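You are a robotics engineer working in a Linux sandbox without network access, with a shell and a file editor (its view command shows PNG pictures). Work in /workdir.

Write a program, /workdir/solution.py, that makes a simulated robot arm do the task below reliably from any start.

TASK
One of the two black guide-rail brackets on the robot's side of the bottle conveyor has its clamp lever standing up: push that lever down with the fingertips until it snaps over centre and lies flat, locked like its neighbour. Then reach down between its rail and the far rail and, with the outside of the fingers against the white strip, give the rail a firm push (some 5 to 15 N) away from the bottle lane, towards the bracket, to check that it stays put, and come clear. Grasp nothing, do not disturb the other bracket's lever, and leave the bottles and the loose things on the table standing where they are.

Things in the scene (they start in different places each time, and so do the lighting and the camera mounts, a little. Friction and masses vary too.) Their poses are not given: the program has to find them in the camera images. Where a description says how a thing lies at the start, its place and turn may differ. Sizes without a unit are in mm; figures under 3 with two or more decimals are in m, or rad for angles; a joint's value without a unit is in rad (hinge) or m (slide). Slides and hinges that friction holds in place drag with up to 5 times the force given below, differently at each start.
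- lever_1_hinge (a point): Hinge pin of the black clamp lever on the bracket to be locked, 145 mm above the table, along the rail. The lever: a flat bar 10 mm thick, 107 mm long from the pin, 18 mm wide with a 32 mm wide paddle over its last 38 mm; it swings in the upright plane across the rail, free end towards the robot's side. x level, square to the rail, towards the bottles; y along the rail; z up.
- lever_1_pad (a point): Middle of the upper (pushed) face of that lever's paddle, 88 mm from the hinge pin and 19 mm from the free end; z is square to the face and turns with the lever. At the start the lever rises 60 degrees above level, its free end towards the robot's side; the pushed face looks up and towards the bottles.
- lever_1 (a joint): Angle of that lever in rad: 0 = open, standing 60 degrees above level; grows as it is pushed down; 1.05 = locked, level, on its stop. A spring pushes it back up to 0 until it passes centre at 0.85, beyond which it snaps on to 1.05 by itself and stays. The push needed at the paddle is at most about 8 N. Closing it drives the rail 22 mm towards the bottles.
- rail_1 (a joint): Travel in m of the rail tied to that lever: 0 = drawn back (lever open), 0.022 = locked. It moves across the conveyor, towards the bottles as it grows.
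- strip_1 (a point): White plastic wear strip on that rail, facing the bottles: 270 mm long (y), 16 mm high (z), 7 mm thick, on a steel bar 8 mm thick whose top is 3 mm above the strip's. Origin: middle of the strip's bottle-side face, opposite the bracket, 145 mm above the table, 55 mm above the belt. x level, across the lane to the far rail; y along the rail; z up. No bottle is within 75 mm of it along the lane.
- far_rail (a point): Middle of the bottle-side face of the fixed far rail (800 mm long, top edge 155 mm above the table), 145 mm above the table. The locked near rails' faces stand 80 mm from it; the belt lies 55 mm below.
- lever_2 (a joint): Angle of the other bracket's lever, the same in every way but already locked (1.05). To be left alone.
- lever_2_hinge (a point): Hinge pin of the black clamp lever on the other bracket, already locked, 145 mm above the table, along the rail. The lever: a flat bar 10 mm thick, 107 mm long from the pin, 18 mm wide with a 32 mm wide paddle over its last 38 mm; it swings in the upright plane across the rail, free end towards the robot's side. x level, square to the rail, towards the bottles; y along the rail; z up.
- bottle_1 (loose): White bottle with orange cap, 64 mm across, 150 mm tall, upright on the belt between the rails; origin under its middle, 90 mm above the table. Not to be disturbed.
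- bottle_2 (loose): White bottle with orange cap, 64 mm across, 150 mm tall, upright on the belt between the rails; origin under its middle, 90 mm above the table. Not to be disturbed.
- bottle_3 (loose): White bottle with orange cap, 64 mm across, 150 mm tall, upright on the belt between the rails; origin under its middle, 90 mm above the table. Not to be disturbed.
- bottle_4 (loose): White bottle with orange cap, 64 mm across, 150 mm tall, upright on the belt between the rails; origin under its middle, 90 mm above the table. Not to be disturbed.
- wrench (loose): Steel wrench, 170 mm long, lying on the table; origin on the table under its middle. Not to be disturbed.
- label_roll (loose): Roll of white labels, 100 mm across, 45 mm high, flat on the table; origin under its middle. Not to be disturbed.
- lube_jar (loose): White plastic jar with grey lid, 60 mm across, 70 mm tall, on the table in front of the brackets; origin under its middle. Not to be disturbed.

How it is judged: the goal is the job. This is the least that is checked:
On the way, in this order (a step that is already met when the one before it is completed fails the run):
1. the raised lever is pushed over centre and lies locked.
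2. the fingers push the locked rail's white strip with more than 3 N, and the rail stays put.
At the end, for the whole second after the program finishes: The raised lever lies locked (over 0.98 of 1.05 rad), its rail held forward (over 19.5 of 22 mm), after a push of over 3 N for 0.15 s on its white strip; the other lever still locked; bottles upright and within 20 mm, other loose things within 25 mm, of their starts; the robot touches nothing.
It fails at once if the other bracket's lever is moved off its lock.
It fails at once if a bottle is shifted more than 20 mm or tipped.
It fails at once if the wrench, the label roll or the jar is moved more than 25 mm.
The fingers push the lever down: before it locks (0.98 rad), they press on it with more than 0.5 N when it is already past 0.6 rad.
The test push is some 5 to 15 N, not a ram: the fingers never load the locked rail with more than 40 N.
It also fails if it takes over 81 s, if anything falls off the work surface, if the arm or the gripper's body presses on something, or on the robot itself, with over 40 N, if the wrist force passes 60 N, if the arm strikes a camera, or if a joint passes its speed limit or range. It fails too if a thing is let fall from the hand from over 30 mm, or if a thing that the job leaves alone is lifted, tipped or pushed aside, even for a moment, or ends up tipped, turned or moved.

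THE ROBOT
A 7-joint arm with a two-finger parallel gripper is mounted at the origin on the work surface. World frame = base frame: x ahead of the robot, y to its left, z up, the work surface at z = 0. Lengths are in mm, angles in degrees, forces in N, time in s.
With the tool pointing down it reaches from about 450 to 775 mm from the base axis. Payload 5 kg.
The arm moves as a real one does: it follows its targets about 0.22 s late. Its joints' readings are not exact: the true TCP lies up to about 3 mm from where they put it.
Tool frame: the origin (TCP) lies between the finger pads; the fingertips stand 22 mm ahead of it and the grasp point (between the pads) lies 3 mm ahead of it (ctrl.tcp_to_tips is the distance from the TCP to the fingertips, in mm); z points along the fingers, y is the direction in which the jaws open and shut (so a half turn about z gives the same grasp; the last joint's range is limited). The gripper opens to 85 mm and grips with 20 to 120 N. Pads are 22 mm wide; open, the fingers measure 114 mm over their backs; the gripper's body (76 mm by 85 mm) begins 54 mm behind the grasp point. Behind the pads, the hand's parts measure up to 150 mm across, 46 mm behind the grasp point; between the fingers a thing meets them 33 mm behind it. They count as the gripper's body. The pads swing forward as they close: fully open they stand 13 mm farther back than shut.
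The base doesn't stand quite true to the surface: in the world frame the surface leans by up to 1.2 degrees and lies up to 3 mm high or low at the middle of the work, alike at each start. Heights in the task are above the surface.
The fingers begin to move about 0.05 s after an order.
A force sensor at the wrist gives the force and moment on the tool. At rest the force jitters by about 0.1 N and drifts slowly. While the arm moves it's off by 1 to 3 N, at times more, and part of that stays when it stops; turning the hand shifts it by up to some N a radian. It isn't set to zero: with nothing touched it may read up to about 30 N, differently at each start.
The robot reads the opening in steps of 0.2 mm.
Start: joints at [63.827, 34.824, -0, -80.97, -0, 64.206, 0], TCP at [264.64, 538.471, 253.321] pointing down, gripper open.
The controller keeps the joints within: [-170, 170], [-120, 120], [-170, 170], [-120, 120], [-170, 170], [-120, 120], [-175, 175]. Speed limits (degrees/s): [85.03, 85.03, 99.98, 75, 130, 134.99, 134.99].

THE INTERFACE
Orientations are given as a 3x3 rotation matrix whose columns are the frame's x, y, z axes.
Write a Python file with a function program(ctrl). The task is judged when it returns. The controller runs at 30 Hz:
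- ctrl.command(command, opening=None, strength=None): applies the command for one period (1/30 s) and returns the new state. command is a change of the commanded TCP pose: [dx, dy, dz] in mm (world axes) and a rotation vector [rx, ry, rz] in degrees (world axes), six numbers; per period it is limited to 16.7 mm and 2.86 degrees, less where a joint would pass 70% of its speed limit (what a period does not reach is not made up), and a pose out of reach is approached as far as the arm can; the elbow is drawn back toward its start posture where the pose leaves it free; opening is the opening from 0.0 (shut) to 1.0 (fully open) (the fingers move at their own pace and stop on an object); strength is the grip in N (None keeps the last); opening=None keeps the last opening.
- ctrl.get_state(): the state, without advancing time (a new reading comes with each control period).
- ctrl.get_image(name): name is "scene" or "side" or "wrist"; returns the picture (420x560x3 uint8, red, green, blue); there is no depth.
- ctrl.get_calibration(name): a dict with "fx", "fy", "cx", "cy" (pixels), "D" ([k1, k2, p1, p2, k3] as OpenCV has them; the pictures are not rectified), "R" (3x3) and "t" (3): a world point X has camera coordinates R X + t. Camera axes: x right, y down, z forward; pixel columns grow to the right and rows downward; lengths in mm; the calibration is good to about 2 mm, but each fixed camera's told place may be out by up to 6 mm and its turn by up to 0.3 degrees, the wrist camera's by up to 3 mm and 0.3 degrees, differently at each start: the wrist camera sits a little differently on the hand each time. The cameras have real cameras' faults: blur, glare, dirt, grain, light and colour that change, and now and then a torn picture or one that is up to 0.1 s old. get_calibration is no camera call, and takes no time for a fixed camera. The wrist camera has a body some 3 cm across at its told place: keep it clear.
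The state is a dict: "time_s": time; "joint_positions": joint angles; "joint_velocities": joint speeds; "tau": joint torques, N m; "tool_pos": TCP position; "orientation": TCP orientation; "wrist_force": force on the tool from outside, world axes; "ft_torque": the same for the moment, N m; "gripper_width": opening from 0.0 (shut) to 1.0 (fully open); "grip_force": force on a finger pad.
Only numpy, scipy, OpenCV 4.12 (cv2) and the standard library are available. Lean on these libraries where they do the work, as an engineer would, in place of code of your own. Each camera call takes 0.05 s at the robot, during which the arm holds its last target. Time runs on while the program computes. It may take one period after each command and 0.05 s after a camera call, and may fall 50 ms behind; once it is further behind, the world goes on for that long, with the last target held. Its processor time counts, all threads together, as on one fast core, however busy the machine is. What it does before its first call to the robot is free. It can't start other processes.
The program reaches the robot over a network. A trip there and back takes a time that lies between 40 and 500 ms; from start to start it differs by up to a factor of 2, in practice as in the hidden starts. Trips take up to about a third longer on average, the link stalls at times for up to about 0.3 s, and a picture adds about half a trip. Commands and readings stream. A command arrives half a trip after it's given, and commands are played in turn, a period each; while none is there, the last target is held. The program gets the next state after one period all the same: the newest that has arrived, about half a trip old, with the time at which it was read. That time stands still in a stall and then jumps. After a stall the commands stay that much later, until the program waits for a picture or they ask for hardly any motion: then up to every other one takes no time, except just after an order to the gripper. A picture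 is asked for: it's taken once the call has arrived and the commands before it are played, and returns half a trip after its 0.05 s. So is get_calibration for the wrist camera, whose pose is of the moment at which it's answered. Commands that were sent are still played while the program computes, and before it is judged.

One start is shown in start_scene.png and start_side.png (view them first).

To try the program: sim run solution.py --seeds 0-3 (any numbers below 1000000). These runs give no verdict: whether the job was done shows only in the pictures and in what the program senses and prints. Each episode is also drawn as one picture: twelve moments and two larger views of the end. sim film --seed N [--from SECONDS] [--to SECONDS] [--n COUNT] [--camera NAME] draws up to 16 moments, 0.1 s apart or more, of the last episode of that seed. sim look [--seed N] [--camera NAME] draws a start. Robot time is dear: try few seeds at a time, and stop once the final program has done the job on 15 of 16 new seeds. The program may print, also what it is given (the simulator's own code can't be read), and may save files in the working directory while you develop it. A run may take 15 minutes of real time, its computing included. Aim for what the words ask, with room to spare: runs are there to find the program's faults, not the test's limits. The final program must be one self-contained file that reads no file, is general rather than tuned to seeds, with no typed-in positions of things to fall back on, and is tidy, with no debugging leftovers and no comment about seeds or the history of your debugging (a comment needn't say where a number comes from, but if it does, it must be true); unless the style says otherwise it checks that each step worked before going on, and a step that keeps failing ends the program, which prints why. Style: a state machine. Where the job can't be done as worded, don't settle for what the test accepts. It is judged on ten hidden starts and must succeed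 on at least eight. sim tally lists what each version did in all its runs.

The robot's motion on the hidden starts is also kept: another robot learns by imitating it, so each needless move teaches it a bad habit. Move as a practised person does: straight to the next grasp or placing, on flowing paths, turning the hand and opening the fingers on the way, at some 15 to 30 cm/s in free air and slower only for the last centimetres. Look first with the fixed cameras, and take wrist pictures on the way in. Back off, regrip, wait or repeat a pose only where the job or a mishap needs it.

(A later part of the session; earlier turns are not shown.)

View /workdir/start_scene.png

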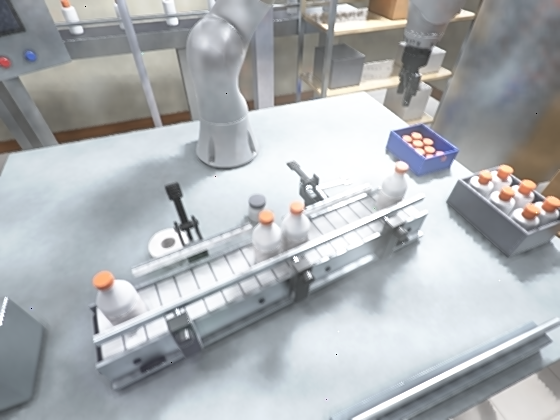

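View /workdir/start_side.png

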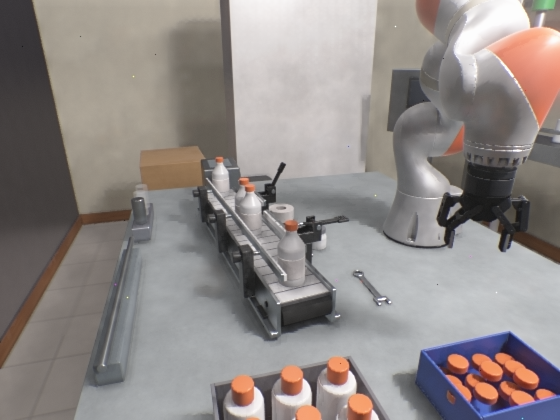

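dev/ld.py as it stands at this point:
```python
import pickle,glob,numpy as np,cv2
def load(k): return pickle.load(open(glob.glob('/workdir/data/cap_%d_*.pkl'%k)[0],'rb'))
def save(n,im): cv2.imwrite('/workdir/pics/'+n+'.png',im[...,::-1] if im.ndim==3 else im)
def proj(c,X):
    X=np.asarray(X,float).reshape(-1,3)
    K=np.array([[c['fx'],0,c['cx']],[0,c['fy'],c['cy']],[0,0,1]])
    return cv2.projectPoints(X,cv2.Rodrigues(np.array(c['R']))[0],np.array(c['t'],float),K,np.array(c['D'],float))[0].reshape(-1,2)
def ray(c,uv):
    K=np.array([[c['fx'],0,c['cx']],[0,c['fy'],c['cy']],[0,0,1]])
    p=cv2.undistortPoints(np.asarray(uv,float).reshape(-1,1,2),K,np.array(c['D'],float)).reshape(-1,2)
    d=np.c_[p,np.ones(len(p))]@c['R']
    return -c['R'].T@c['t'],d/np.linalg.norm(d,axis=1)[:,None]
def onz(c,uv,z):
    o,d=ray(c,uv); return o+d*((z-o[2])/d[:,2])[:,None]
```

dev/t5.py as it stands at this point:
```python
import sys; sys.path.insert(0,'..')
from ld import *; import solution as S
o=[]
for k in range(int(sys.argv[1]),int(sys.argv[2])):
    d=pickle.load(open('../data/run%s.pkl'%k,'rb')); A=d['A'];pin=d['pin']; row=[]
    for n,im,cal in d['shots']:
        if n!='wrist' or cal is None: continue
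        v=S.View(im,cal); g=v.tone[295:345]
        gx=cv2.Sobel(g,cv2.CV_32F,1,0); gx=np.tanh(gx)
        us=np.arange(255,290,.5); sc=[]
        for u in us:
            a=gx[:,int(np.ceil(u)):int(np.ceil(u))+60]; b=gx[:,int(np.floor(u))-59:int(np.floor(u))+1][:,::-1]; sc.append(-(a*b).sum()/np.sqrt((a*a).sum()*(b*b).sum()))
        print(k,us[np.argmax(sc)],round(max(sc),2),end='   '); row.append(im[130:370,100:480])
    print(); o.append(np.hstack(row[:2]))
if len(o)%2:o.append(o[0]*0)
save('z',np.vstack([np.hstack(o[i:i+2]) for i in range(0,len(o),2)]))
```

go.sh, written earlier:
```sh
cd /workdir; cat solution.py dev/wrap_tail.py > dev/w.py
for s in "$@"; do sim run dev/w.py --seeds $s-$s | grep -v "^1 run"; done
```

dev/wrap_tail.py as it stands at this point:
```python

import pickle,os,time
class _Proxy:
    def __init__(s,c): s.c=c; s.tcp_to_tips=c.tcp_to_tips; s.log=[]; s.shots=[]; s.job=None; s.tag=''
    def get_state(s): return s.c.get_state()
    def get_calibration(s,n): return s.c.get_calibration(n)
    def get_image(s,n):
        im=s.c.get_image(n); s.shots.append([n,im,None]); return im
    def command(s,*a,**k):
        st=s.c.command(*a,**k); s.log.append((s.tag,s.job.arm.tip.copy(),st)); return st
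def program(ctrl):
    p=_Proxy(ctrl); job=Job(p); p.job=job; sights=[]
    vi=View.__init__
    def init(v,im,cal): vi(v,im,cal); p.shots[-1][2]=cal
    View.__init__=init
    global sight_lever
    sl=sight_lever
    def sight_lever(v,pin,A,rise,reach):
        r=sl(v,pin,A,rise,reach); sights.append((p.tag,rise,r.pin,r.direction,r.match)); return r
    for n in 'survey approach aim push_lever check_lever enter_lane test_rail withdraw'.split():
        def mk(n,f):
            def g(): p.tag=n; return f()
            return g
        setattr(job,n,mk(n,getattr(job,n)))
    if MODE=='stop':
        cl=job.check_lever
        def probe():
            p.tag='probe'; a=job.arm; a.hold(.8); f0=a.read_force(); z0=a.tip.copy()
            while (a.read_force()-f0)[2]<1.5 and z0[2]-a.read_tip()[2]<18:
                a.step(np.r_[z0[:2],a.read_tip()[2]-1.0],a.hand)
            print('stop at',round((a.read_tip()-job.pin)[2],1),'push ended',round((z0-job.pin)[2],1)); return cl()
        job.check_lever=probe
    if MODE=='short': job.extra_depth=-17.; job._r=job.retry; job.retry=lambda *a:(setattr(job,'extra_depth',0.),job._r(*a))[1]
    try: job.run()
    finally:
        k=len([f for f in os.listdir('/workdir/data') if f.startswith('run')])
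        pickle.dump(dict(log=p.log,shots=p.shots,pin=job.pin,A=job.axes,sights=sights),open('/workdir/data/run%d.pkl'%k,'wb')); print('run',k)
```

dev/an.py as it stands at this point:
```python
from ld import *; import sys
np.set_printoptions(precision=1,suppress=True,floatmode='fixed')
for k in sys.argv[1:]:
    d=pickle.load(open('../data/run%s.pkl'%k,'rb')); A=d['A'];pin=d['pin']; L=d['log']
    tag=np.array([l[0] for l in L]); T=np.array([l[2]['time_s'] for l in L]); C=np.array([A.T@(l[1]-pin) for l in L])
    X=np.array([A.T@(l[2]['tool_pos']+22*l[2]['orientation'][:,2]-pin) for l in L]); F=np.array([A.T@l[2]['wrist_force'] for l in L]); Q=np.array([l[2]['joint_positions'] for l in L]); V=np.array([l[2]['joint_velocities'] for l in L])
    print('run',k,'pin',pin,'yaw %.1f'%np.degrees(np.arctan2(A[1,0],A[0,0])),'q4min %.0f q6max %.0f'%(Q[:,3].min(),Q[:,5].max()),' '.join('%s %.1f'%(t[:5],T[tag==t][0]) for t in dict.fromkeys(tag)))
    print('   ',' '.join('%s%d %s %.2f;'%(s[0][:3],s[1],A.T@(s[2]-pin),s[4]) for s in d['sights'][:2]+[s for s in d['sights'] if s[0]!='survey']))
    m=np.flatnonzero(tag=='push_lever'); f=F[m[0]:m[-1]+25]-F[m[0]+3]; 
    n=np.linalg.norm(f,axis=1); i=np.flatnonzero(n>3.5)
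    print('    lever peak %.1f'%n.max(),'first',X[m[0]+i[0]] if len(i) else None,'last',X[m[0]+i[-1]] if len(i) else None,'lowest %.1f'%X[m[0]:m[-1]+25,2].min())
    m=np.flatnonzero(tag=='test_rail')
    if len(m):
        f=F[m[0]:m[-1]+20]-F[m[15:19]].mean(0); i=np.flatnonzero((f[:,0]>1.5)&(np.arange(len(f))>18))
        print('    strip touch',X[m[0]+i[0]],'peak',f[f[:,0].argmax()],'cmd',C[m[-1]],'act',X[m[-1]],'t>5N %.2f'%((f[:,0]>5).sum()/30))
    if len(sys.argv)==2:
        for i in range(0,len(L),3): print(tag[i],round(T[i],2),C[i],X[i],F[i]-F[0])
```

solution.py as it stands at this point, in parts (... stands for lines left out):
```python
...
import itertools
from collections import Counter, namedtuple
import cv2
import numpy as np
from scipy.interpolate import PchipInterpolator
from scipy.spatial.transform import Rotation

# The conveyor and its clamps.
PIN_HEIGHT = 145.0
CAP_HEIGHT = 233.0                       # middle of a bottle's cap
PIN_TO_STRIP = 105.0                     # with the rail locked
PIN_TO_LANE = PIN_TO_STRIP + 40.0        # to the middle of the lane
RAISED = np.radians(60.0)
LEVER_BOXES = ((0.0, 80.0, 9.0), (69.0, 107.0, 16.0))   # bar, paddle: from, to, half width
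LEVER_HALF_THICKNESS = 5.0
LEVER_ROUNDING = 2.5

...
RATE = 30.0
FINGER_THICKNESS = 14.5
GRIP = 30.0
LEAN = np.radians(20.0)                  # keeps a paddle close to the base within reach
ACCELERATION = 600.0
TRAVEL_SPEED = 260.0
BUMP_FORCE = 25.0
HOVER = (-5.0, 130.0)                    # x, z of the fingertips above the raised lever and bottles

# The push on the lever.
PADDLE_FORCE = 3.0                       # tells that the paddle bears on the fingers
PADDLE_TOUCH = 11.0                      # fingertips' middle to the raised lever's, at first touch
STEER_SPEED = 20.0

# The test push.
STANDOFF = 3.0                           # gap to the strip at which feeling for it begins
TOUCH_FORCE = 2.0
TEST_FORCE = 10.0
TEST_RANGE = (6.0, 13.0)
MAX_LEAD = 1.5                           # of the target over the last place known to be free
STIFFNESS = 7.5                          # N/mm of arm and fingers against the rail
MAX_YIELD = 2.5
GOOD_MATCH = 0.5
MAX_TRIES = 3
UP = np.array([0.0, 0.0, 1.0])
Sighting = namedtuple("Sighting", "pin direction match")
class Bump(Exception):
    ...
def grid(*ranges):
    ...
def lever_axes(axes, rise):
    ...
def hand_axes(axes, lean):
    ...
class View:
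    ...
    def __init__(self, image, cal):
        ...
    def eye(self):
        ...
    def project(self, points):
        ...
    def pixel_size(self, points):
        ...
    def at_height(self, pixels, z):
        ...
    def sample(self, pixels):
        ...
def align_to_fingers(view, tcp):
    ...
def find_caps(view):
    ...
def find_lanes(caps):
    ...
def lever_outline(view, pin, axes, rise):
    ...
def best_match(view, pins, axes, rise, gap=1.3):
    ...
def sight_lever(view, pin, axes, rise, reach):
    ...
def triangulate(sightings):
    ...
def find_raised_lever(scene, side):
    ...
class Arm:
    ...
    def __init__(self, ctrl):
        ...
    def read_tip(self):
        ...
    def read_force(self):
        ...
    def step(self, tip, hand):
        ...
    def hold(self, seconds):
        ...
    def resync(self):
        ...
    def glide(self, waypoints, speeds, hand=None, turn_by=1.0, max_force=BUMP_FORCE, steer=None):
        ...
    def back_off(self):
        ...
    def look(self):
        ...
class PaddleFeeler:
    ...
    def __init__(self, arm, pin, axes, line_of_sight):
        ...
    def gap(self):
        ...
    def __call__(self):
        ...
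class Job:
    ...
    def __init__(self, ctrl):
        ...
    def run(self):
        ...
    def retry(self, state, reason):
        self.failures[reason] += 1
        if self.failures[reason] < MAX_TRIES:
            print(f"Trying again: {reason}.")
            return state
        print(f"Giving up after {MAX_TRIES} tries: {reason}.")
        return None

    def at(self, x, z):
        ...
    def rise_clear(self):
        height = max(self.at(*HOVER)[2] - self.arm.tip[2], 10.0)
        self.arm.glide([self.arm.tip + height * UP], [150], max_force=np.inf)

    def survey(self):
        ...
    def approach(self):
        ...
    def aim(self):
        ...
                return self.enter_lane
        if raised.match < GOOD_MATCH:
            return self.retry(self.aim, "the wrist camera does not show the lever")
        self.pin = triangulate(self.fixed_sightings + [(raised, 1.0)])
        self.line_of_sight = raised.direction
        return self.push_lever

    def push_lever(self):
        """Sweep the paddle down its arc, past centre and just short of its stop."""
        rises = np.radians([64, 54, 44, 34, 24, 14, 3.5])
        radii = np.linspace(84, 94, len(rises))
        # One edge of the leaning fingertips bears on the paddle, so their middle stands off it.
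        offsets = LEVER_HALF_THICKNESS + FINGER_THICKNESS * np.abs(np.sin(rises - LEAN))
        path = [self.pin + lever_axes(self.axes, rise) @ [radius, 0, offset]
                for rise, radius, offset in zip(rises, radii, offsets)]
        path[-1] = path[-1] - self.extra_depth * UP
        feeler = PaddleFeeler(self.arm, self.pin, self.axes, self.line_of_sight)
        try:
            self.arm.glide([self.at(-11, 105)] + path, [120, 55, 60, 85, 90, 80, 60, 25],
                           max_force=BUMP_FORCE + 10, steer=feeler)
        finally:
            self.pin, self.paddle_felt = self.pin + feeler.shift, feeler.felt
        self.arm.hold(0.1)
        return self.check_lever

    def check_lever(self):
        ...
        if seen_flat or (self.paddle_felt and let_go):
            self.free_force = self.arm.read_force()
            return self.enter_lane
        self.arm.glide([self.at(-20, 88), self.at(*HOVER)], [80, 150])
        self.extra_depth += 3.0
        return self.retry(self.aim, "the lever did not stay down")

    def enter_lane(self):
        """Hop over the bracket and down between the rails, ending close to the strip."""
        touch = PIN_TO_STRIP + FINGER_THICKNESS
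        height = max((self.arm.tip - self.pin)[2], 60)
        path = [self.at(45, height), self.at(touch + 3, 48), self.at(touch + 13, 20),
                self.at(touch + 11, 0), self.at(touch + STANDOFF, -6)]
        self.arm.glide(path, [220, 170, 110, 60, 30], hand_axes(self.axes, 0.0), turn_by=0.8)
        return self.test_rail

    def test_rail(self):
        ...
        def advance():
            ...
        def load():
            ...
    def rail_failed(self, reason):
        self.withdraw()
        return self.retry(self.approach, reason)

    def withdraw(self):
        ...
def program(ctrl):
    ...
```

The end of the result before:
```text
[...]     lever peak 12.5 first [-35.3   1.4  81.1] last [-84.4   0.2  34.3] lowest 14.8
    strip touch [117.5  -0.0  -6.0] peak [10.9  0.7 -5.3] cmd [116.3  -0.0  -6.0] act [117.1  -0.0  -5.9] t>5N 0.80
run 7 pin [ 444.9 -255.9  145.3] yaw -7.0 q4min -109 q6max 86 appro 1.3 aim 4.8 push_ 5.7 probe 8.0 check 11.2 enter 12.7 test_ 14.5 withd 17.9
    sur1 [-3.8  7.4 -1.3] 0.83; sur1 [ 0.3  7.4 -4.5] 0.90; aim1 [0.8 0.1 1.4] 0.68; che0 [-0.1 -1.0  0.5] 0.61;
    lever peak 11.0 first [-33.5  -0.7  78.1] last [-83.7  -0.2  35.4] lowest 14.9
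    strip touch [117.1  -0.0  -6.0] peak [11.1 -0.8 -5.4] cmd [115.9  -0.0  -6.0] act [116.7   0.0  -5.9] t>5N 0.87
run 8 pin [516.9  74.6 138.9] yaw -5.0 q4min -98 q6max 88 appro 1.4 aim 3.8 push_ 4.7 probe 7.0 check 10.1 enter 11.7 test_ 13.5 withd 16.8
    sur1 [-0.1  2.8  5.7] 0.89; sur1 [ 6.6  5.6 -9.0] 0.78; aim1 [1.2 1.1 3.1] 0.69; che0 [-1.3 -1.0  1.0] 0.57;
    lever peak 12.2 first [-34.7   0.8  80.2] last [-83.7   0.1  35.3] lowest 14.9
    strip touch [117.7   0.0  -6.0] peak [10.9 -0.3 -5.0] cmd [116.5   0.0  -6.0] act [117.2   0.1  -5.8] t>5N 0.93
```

```bash
cd /workdir; sed -i 's/^PIN_TO_STRIP = 105.0 /PIN_TO_STRIP = 103.5 /' solution.py; cd dev; MODE=short bash go.sh 7; python3 an.py 9 9; sim film --seed 7 --from 4 --to 20 --n 16 --camera side
```

```text
seed 7: ran (29.16 s, 0.11 s of it while the program computed)
  peaks (forces smoothed over 0.04 s; joint_speed as a share of its limit): {'wrist_N': 11.7, 'joint_speed': 0.35}
  printed:
    Trying again: the rail gave way.
    Lever locked; its rail stayed put under 10.5 N.
    run 9
seed 7 drawn, picture: /workdir/pics/film_25_7.png
run 9 pin [ 500.6 -149.3  145.4] yaw -10.6 q4min -102 q6max 89 appro 1.4 aim 4.7 push_ 5.6 check 7.7 enter 9.2 test_ 10.9 withd 14.6
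    sur1 [-3.6  2.6 -0.1] 0.72; sur1 [ 4.7  1.9 -3.6] 0.74; aim1 [ 3.3 -0.5  1.2] 0.71; che0 [-6.9 -5.2  1.7] 0.23; aim1 [-1.2 -1.2 -2.3] 0.80; aim0 [ -2.5 -15.2   3.0] 0.19; che0 [ 2.1 -1.7 -0.1] 0.70;
    lever peak 11.9 first [-34.0  -0.7  78.2] last [-85.3  -0.1  32.6] lowest -9.1
    strip touch [120.3  -2.1  -9.0] peak [11.5 -1.1 -0.3] cmd [117.6   0.0  -6.0] act [118.4   0.0  -5.9] t>5N 1.77
run 9 pin [ 500.6 -149.3  145.4] yaw -10.6 q4min -102 q6max 89 appro 1.4 aim 4.7 push_ 5.6 check 7.7 enter 9.2 test_ 10.9 withd 14.6
    sur1 [-3.6  2.6 -0.1] 0.72; sur1 [ 4.7  1.9 -3.6] 0.74; aim1 [ 3.3 -0.5  1.2] 0.71; che0 [-6.9 -5.2  1.7] 0.23; aim1 [-1.2 -1.2 -2.3] 0.80; aim0 [ -2.5 -15.2   3.0] 0.19; che0 [ 2.1 -1.7 -0.1] 0.70;
    lever peak 11.9 first [-34.0  -0.7  78.2] last [-85.3  -0.1  32.6] lowest -9.1
    strip touch [120.3  -2.1  -9.0] peak [11.5 -1.1 -0.3] cmd [117.6   0.0  -6.0] act [118.4   0.0  -5.9] t>5N 1.77
picture: /workdir/dev/pics/part_0_7.png
```

View /workdir/dev/pics/part_0_7.png

```bash
cd /workdir/dev; python3 an.py 9 | awk '$2>5.5 && $2<15.5'; python3 -c "
from ld import *
d=pickle.load(open('../data/run9.pkl','rb')); s=[x[1] for x in d['shots'] if x[0]=='wrist']; save('z',np.vstack([np.hstack(s[:2]),np.hstack(s[2:4])]))"
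```

View /workdir/pics/z.png

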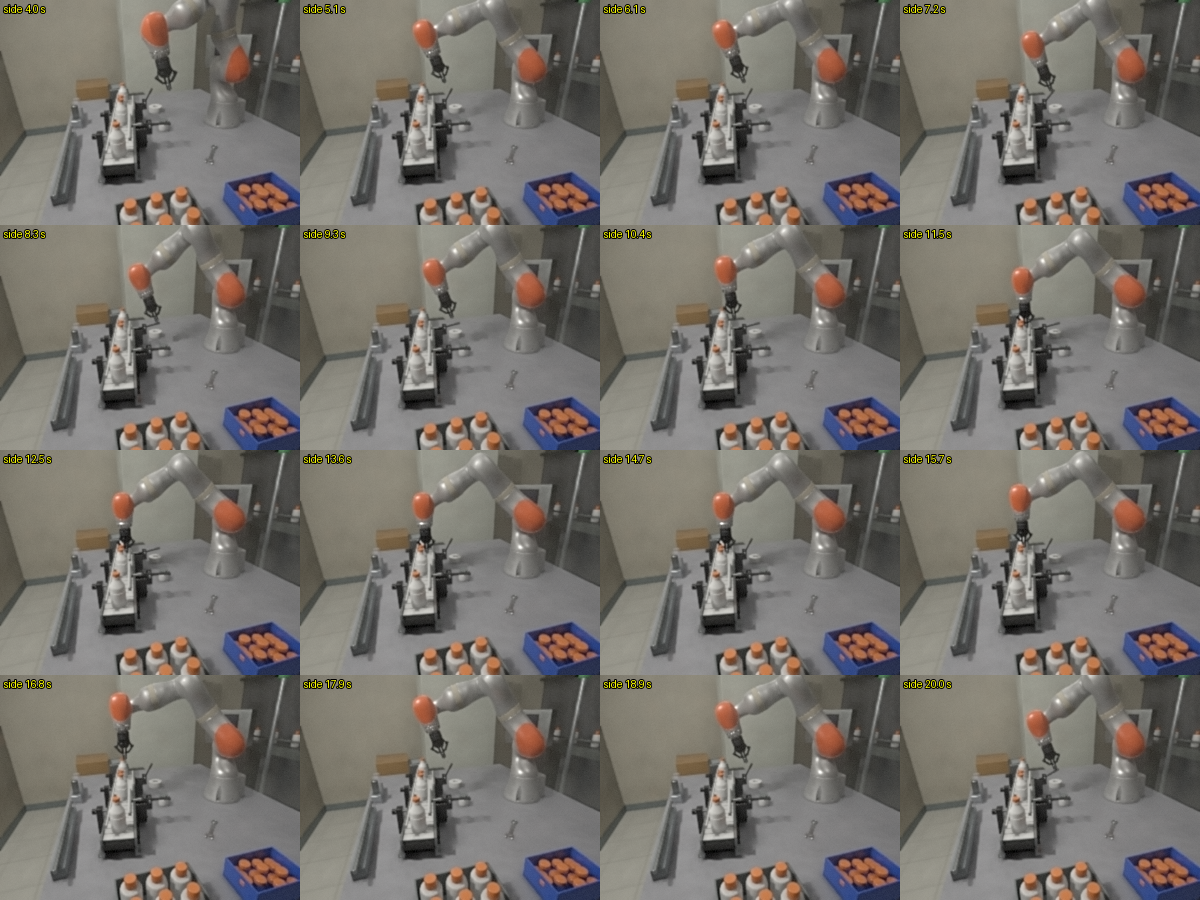

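```text
run 9 pin [ 500.6 -149.3  145.4] yaw -10.6 q4min -102 q6max 89 appro 1.4 aim 4.7 push_ 5.6 check 7.7 enter 9.2 test_ 10.9 withd 14.6
push_lever 5.58 [ -2.9   3.4 130.0] [ -3.0   3.5 130.0] [-0.2  0.5 -0.5]
push_lever 5.68 [ -3.2   2.7 127.0] [ -2.9   3.4 130.0] [-0.0  0.5 -0.6]
push_lever 5.78 [ -4.6   0.9 118.2] [ -2.9   3.4 130.0] [-0.0  0.7 -0.4]
push_lever 5.88 [ -7.7  -0.6 106.8] [ -2.9   3.4 130.0] [-0.0  0.6 -0.5]
push_lever 5.98 [-11.5  -0.9  96.0] [ -2.9   3.5 130.0] [-0.0  0.5 -0.4]
push_lever 6.08 [-15.6  -0.8  87.8] [ -3.0   3.2 128.9] [0.1 0.5 0.1]
push_lever 6.18 [-19.5  -0.7  83.1] [ -3.6   2.3 124.6] [0.2 0.8 0.2]
push_lever 6.28 [-23.7  -0.7  80.9] [ -5.1   1.0 117.2] [-0.1  0.6  0.8]
push_lever 6.38 [-29.3  -0.7  79.4] [ -7.6   0.0 108.0] [ 0.2  0.2 -0.4]
push_lever 6.48 [-35.4  -0.7  77.9] [-11.0  -0.5  98.7] [-0.1  0.7 -0.3]
push_lever 6.58 [-41.1  -0.7  75.4] [-14.8  -0.7  91.1] [ 0.1  0.1 -0.8]
push_lever 6.68 [-47.4  -0.7  72.0] [-18.7  -0.7  85.9] [ 0.4  0.1 -0.7]
push_lever 6.78 [-54.2  -0.7  67.5] [-23.2  -0.6  82.6] [ 0.3 -0.3 -0.5]
push_lever 6.88 [-61.0  -0.7  62.1] [-28.5  -0.7  80.3] [ 0.4 -0.1 -0.5]
push_lever 6.98 [-67.4  -0.7  55.9] [-34.0  -0.7  78.2] [ 5.0 -0.0  2.7]
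push_lever 7.08 [-73.5  -1.1  48.1] [-39.3  -0.7  75.6] [ 8.3 -0.6 -1.6]
push_lever 7.18 [-79.0  -1.9  39.7] [-45.5  -0.8  72.1] [ 9.5 -0.7 -1.1]
push_lever 7.28 [-82.6  -2.1  31.0] [-51.9  -0.8  67.9] [11.8 -0.8 -0.2]
push_lever 7.38 [-85.8  -2.1  25.9] [-58.4  -0.8  62.7] [10.7 -1.1  0.5]
push_lever 7.48 [-89.7  -2.1  26.9] [-64.7  -0.9  56.5] [10.2 -0.2  0.9]
push_lever 7.58 [-92.0  -2.1  28.8] [-70.8  -1.3  49.2] [8.5 1.5 2.0]
check_lever 7.68 [-92.0  -2.1  28.8] [-76.2  -1.6  41.2] [6.1 2.1 1.4]
check_lever 7.78 [-89.4  -2.1  29.7] [-80.7  -1.9  33.9] [4.6 0.7 0.8]
check_lever 7.88 [-82.0  -2.1  32.8] [-84.7  -2.0  29.8] [2.2 0.5 0.7]
check_lever 7.98 [-71.1  -2.1  39.6] [-88.2  -2.1  28.7] [0.9 0.3 0.9]
check_lever 8.07 [-61.0  -2.1  48.3] [-90.1  -2.1  28.8] [0.9 0.5 0.4]
check_lever 8.18 [-55.4  -2.1  54.7] [-90.4  -2.1  29.0] [-0.8  0.3 -1.0]
check_lever 8.28 [-53.7  -2.1  57.0] [-87.5  -2.1  30.4] [-0.6  0.2 -1.2]
check_lever 8.38 [-53.7  -2.1  57.0] [-81.1  -2.1  33.9] [-0.6  0.2 -2.2]
check_lever 8.48 [-53.7  -2.1  57.0] [-72.3  -2.1  39.7] [-0.4  0.8 -0.8]
check_lever 9.13 [-53.7  -2.1  57.0] [-53.8  -2.1  56.9] [ 0.0  0.5 -0.6]
enter_lane 9.23 [-52.4  -2.1  57.0] [-53.7  -2.1  56.9] [-0.1  0.6 -0.6]
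enter_lane 9.33 [-45.5  -2.1  57.0] [-53.7  -2.1  56.9] [-0.0  0.4 -0.7]
enter_lane 9.43 [-32.6  -2.1  57.0] [-53.7  -2.1  56.9] [-0.2  0.4 -0.7]
enter_lane 9.53 [-13.9  -2.1  57.0] [-53.7  -2.1  57.0] [-0.2  0.6 -0.7]
enter_lane 9.63 [ 7.9 -2.1 57.0] [-53.2  -2.0  57.0] [-0.6  0.6 -0.4]
enter_lane 9.73 [29.7 -2.1 57.0] [-50.4  -2.1  57.0] [-0.9 -0.1 -1.0]
enter_lane 9.83 [51.5 -2.1 56.9] [-43.5  -2.1  57.0] [-1.0  0.5 -0.7]
enter_lane 9.93 [74.9 -2.1 55.5] [-31.5  -2.1  57.0] [ 0.1 -0.8 -1.1]
enter_lane 10.03 [96.9 -2.1 52.7] [-14.7  -2.1  56.8] [-1.0  0.9 -1.0]
enter_lane 10.13 [113.9  -2.1  48.6] [ 4.7 -2.1 56.6] [ 0.6  0.6 -1.1]
enter_lane 10.23 [124.1  -2.1  43.2] [25.5 -2.1 56.4] [-0.2  1.4 -0.5]
enter_lane 10.33 [130.3  -2.1  29.5] [47.3 -2.1 55.8] [-1.0  0.1 -0.8]
enter_lane 10.43 [132.3  -2.1  16.4] [69.6 -2.1 54.5] [0.0 0.1 0.7]
enter_lane 10.53 [131.8  -2.1   6.3] [90.2 -2.1 52.0] [ 0.1 -0.7  1.3]
enter_lane 10.63 [130.8  -2.1  -1.0] [106.7  -2.1  48.4] [-1.2  0.0  2.0]
enter_lane 10.73 [128.7  -2.1  -5.3] [118.5  -2.1  41.3] [-0.4  0.5  1.0]
enter_lane 10.83 [124.8  -2.1  -7.8] [125.9  -2.1  30.6] [0.1 0.6 1.3]
test_rail 10.93 [122.3  -2.1  -9.0] [129.4  -2.1  19.6] [ 0.2  0.7 -0.6]
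test_rail 11.03 [122.3  -2.1  -9.0] [130.5  -2.1   9.8] [ 0.5  0.6 -0.3]
test_rail 11.13 [122.3  -2.1  -9.0] [130.0  -2.1   2.3] [-0.3  0.5 -1.0]
test_rail 11.23 [122.3  -2.1  -9.0] [128.1  -2.1  -2.8] [-0.8  0.3 -0.2]
test_rail 11.33 [122.3  -2.1  -9.0] [125.5  -2.1  -6.0] [-0.3 -0.0 -0.1]
test_rail 11.43 [122.3  -2.1  -9.0] [123.8  -2.1  -7.7] [-0.4 -0.2 -0.2]
test_rail 11.53 [122.3  -2.1  -9.0] [123.0  -2.1  -8.5] [-0.5  0.1 -0.1]
test_rail 11.63 [121.3  -2.1  -9.0] [122.6  -2.1  -8.8] [-0.2  0.0  0.1]
test_rail 11.73 [121.1  -2.1  -9.0] [122.4  -2.1  -8.9] [-0.2  0.0  0.1]
test_rail 11.83 [120.9  -2.1  -9.0] [122.4  -2.0  -9.0] [-0.1  0.2  0.0]
test_rail 11.93 [120.9  -2.1  -9.0] [122.3  -2.1  -9.0] [-0.0  0.3  0.2]
test_rail 12.03 [120.8  -2.1  -9.0] [122.0  -2.1  -9.0] [-0.3  0.3 -0.1]
test_rail 12.13 [120.4  -2.1  -9.0] [121.5  -2.1  -9.0] [-0.2  0.3  0.1]
test_rail 12.23 [120.0  -2.1  -9.0] [121.3  -2.1  -9.0] [-0.1  0.3  0.0]
test_rail 12.33 [119.7  -2.1  -9.0] [121.1  -2.1  -9.0] [ 0.0  0.3 -0.0]
test_rail 12.43 [119.5  -2.1  -9.0] [120.9  -2.1  -9.0] [-0.3  0.1  0.1]
test_rail 12.53 [119.4  -2.1  -9.0] [120.7  -2.1  -9.0] [-0.2  0.2  0.1]
test_rail 12.63 [119.1  -2.1  -9.0] [120.4  -2.0  -9.0] [ 0.4  0.5 -0.2]
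test_rail 12.73 [119.0  -2.1  -9.0] [120.3  -2.1  -9.0] [ 2.8  0.5 -1.2]
test_rail 12.83 [119.1  -2.1  -9.0] [120.1  -2.1  -9.0] [ 4.0  0.3 -1.8]
test_rail 12.93 [119.1  -2.1  -9.0] [119.6  -2.1  -9.0] [-0.5  0.5  0.1]
test_rail 13.03 [119.1  -2.1  -9.0] [119.4  -2.0  -9.0] [-0.4  0.6  0.1]
test_rail 13.13 [119.1  -2.1  -9.0] [119.2  -2.1  -9.0] [-0.4  0.4  0.3]
test_rail 13.23 [119.1  -2.1  -9.0] [119.2  -2.1  -9.0] [-0.5  0.5  0.1]
test_rail 13.33 [119.1  -2.1  -9.0] [119.1  -2.1  -9.0] [-0.4  0.4  0.3]
test_rail 13.43 [118.3  -2.1  -9.0] [119.2  -2.1  -9.0] [-0.3  0.2  0.2]
test_rail 13.53 [118.3  -2.1  -9.0] [119.1  -2.1  -9.0] [-0.2  0.2  0.3]
test_rail 13.63 [118.3  -2.1  -9.0] [119.1  -2.1  -9.0] [-0.3  0.3  0.3]
test_rail 13.73 [118.3  -2.1  -9.0] [119.1  -2.1  -9.0] [-0.3  0.3  0.2]
test_rail 13.83 [118.3  -2.1  -9.0] [118.9  -2.1  -9.0] [-0.3  0.3  0.2]
test_rail 13.93 [118.3  -2.1  -9.0] [118.6  -2.1  -9.0] [-0.3  0.3 -0.0]
test_rail 14.03 [118.3  -2.1  -9.0] [118.5  -2.1  -9.0] [-0.2  0.3 -0.1]
test_rail 14.13 [117.5  -2.1  -9.0] [118.4  -2.1  -9.0] [-0.3  0.2  0.0]
test_rail 14.23 [117.5  -2.1  -9.0] [118.4  -2.1  -9.0] [-0.2  0.2 -0.0]
test_rail 14.33 [117.5  -2.1  -9.0] [118.3  -2.1  -9.0] [-0.2  0.3  0.0]
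test_rail 14.43 [117.5  -2.1  -9.0] [118.3  -2.0  -9.0] [-0.2  0.2 -0.0]
test_rail 14.53 [117.5  -2.1  -9.0] [118.0  -2.1  -9.0] [-0.4  0.3 -0.1]
withdraw 14.63 [117.5  -2.1  -9.0] [117.7  -2.1  -9.0] [-0.4  0.1 -0.2]
withdraw 14.73 [120.7  -2.1  -8.7] [117.6  -2.1  -9.0] [-0.4  0.1 -0.1]
withdraw 14.83 [125.2  -2.1  -7.0] [117.6  -2.1  -9.0] [-0.4  0.1 -0.3]
withdraw 14.93 [129.3  -2.1  -1.3] [117.6  -2.1  -9.0] [-0.4  0.2 -0.0]
withdraw 15.03 [133.3  -2.1  10.4] [117.5  -2.1  -9.0] [-0.6  0.1 -0.1]
withdraw 15.13 [134.8  -2.1  25.8] [118.5  -2.1  -8.9] [-0.7  0.2  0.0]
withdraw 15.23 [134.8  -2.1  41.7] [121.2  -2.1  -8.3] [-0.3  0.2 -0.5]
withdraw 15.33 [134.8  -2.1  58.9] [124.6  -2.1  -5.8] [-0.5  0.1 -0.6]
withdraw 15.43 [134.8  -2.1  77.5] [128.4  -2.1   0.3] [-0.5  1.1 -1.0]
```

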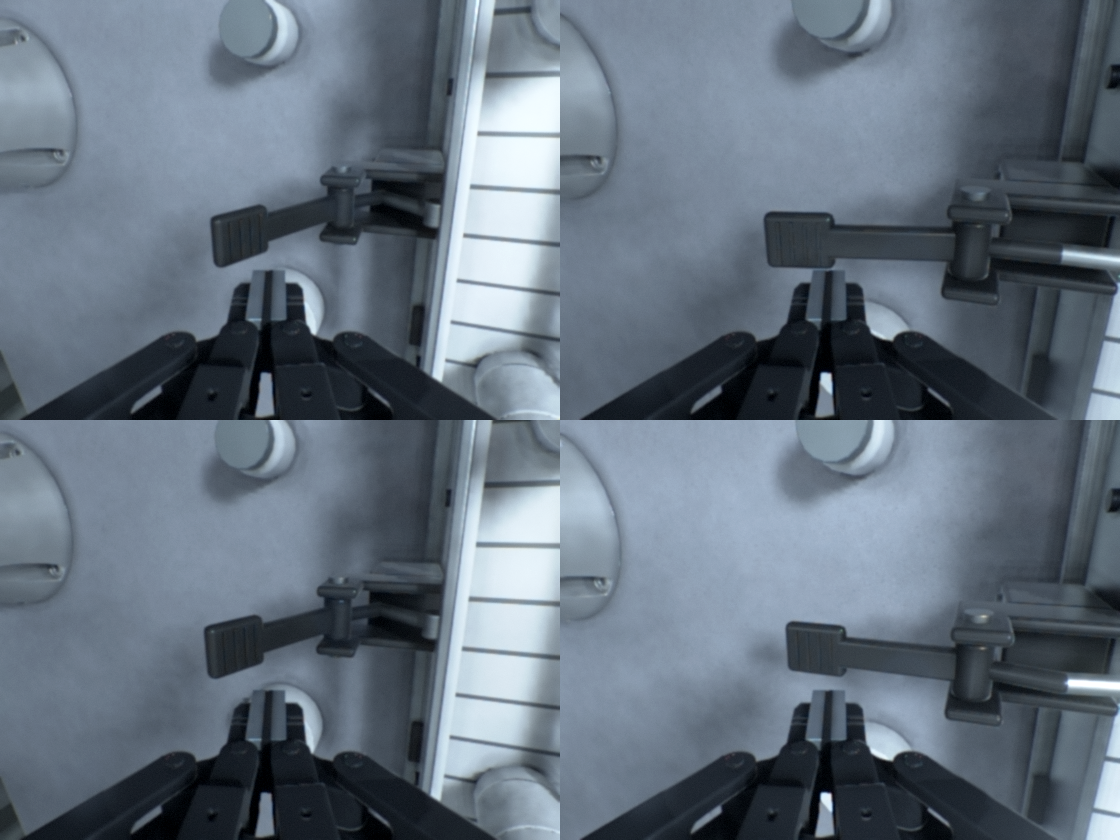

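```bash
cd /workdir; python3 - <<'E'
s=open('solution.py').read()
def rep(a,b):
    global s
    assert s.count(a)==1,a
    s=s.replace(a,b)
a=s.index("    def push_lever"); b=s.index("    def enter_lane")
s=s[:a]+'''    def arc(self):
        """The fingertips' way round the pin: past centre, and just short of the lever's stop."""
        rises = np.radians([64, 54, 44, 34, 24, 14, 3.5])
        radii = np.linspace(84, 94, len(rises))
        # One edge of the leaning fingertips bears on the paddle, so their middle stands off it.
        offsets = LEVER_HALF_THICKNESS + FINGER_THICKNESS * np.abs(np.sin(rises - LEAN))
        path = [self.pin + lever_axes(self.axes, rise) @ [radius, 0, offset]
                for rise, radius, offset in zip(rises, radii, offsets)]
        return path[:-1] + [path[-1] - self.extra_depth * UP]

    def push_lever(self):
        """Come down on the paddle and sweep it round in one stroke."""
        feeler = PaddleFeeler(self.arm, self.pin, self.axes, self.line_of_sight)
        try:
            self.arm.glide([self.at(-11, 105)] + self.arc(), [120, 55, 60, 85, 90, 80, 60, 25],
                           max_force=LEVER_BUMP_FORCE, steer=feeler)
        finally:
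            self.pin, self.paddle_felt = self.pin + feeler.shift, feeler.felt
        return self.check_lever

    def press_home(self):
        """Repeat the end of the stroke, a little deeper."""
        self.extra_depth += 3.0
        self.arm.glide(self.arc()[-4:], [60, 60, 40, 15], max_force=LEVER_BUMP_FORCE)
        return self.check_lever

    def check_lever(self):
        """Lift off the paddle and see that the lever neither follows nor sticks on centre."""
        self.arm.hold(0.1)
        self.arm.glide([self.at(-85, 35), self.at(-55, 60)], [150, 150])
        view = self.arm.look()
        flat, *ajar = (sight_lever(view, self.pin, self.axes, rise, 4.5).match
                       for rise in np.radians([0, 10, 16, 26, 36]))
        seen_flat = flat > max(*ajar, GOOD_MATCH)
        seen_ajar = max(ajar) > max(flat, GOOD_MATCH)
        let_go = np.linalg.norm(self.arm.read_force() - self.free_force) < PADDLE_FORCE
        # Where glare hides the lever the touch must do; the test push then has the last word.
        if seen_flat or (self.paddle_felt and let_go and not seen_ajar):
            self.free_force = self.arm.read_force()
            return self.enter_lane
        if self.paddle_felt or seen_ajar:
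            return self.retry(self.press_home, "the lever did not lock")
        self.arm.glide([self.at(-20, 88), self.at(*HOVER)], [80, 150])
        return self.retry(self.aim, "the fingers missed the lever")

'''+s[b:]
rep('''STEER_SPEED = 20.0
''','''STEER_SPEED = 20.0
LEVER_BUMP_FORCE = 35.0
''')
rep('''        print(f"Giving up after {MAX_TRIES} tries: {reason}.")
''','''        print(f"Giving up after {MAX_TRIES} tries: {reason}.")
        if self.pin is not None:
            self.rise_clear()
''')
rep('''        height = max(self.at(*HOVER)[2] - self.arm.tip[2], 10.0)
        self.arm.glide([self.arm.tip + height * UP], [150], max_force=np.inf)
''','''        height = self.at(*HOVER)[2] - self.arm.tip[2]
        if height > 1:
            self.arm.glide([self.arm.tip + height * UP], [150], max_force=np.inf)
''')
rep('''        self.withdraw()
        return self.retry''','''        self.withdraw()
        self.extra_depth = 3.0
        return self.retry''')
open('solution.py','w').write(s)
t=open('dev/wrap_tail.py').read()
t=t.replace("push_lever check","push_lever press_home check").replace("'extra_depth',0.","'extra_depth',-3.")
open('dev/wrap_tail.py','w').write(t)
E
cd dev; cat > t7.py <<'E'
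import sys; sys.path.insert(0,'..')
from ld import *; import solution as S
for k in range(10):
    d=pickle.load(open('../data/run%s.pkl'%k,'rb')); A=d['A'];pin=d['pin']
    w=[x for x in d['shots'] if x[0]=='wrist']
    for n,im,cal in w[1::2]:
        v=S.View(im,cal)
        c=-v.R.T@v.t; tcp=c+v.R.T@np.array([-3.9,38.6,141.7]); S.align_to_fingers(v,tcp)
        print(k,[round(S.sight_lever(v,pin,A,r,4.5).match,2) for r in np.radians([0,10,16,26,36])])
E
python3 t7.py; MODE=short bash go.sh 7; python3 an.py 10 10 | head -4
```

```text
0 [0.78, 0.51, 0.34, 0.16, 0.08]
1 [0.64, 0.44, 0.29, 0.18, 0.15]
2 [0.75, 0.49, 0.35, 0.19, 0.19]
3 [0.72, 0.59, 0.39, 0.16, 0.1]
4 [0.84, 0.55, 0.35, 0.24, 0.12]
5 [0.48, 0.55, 0.4, 0.22, 0.16]
6 [0.77, 0.61, 0.41, 0.17, 0.11]
7 [0.61, 0.48, 0.3, 0.18, 0.15]
8 [0.57, 0.56, 0.35, 0.17, 0.1]
9 [0.22, 0.67, 0.7, 0.48, 0.23]
9 [0.7, 0.5, 0.37, 0.24, 0.09]
seed 7: ran (20.13 s, 0.11 s of it while the program computed)
  peaks (forces smoothed over 0.04 s; joint_speed as a share of its limit): {'wrist_N': 12.06, 'joint_speed': 0.35}
  printed:
    Trying again: the lever did not lock.
    Lever locked; its rail stayed put under 10.8 N.
    run 10
seed 7 drawn, picture: /workdir/pics/film_26_7.png
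run 10 pin [ 501.5 -151.6  142.3] yaw -10.6 q4min -102 q6max 89 appro 1.4 aim 4.7 push_ 5.6 check 7.6 press 9.2 enter 12.4 test_ 14.1 withd 17.1
    sur1 [-4.9  4.7  2.9] 0.72; sur1 [ 3.4  4.0 -0.6] 0.74; aim1 [2.0 1.6 4.2] 0.71; che0 [-3.0 -3.8  2.9] 0.22; che0 [-2.6 -1.7  1.9] 0.69; che0 [-0.7  0.7 -0.0] 0.75; che0 [ 1.7  4.0 -2.9] 0.48; che0 [ 1.8  5.4 -3.9] 0.24; che0 [-0.6 -0.6  0.5] 0.74; che0 [ 5.4  2.0 -3.3] 0.57; che0 [ 0.9  4.5 -2.6] 0.38; che0 [ 1.7  8.1 -5.1] 0.19; che0 [-0.2  7.3 -4.1] 0.10;
    lever peak 11.9 first [-35.3   1.4  81.2] last [-83.3   0.1  35.1] lowest 31.7
    strip touch [117.6   0.0  -6.0] peak [11.1 -0.2 -5.4] cmd [116.4   0.0  -6.0] act [117.2  -0.0  -5.9] t>5N 0.97
```

```bash
cd /workdir/dev; sed -i 's/r,4.5)/r,0.0)/; s/range(10)/range(11)/; s/w\[1::2\]/(w[1::2] if k<10 else w[1:])/' t7.py; python3 t7.py; python3 t5.py 5 11 >/dev/null
```

View /workdir/pics/z.png

```text
0 [0.78, 0.33, 0.05, 0.03, 0.08]
1 [0.63, 0.39, 0.12, 0.11, 0.07]
2 [0.75, 0.49, 0.12, 0.05, 0.0]
3 [0.72, 0.5, 0.2, 0.0, -0.02]
4 [0.84, 0.42, 0.08, -0.0, -0.04]
5 [0.48, 0.43, 0.28, 0.08, 0.02]
6 [0.77, 0.53, 0.16, -0.0, -0.01]
7 [0.6, 0.43, 0.13, 0.11, 0.08]
8 [0.57, 0.46, 0.15, 0.04, -0.0]
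9 [0.12, 0.67, 0.7, 0.39, 0.08]
9 [0.7, 0.44, 0.26, 0.06, 0.03]
10 [0.17, 0.59, 0.75, 0.27, 0.05]
10 [0.74, 0.48, 0.14, 0.03, 0.03]
```

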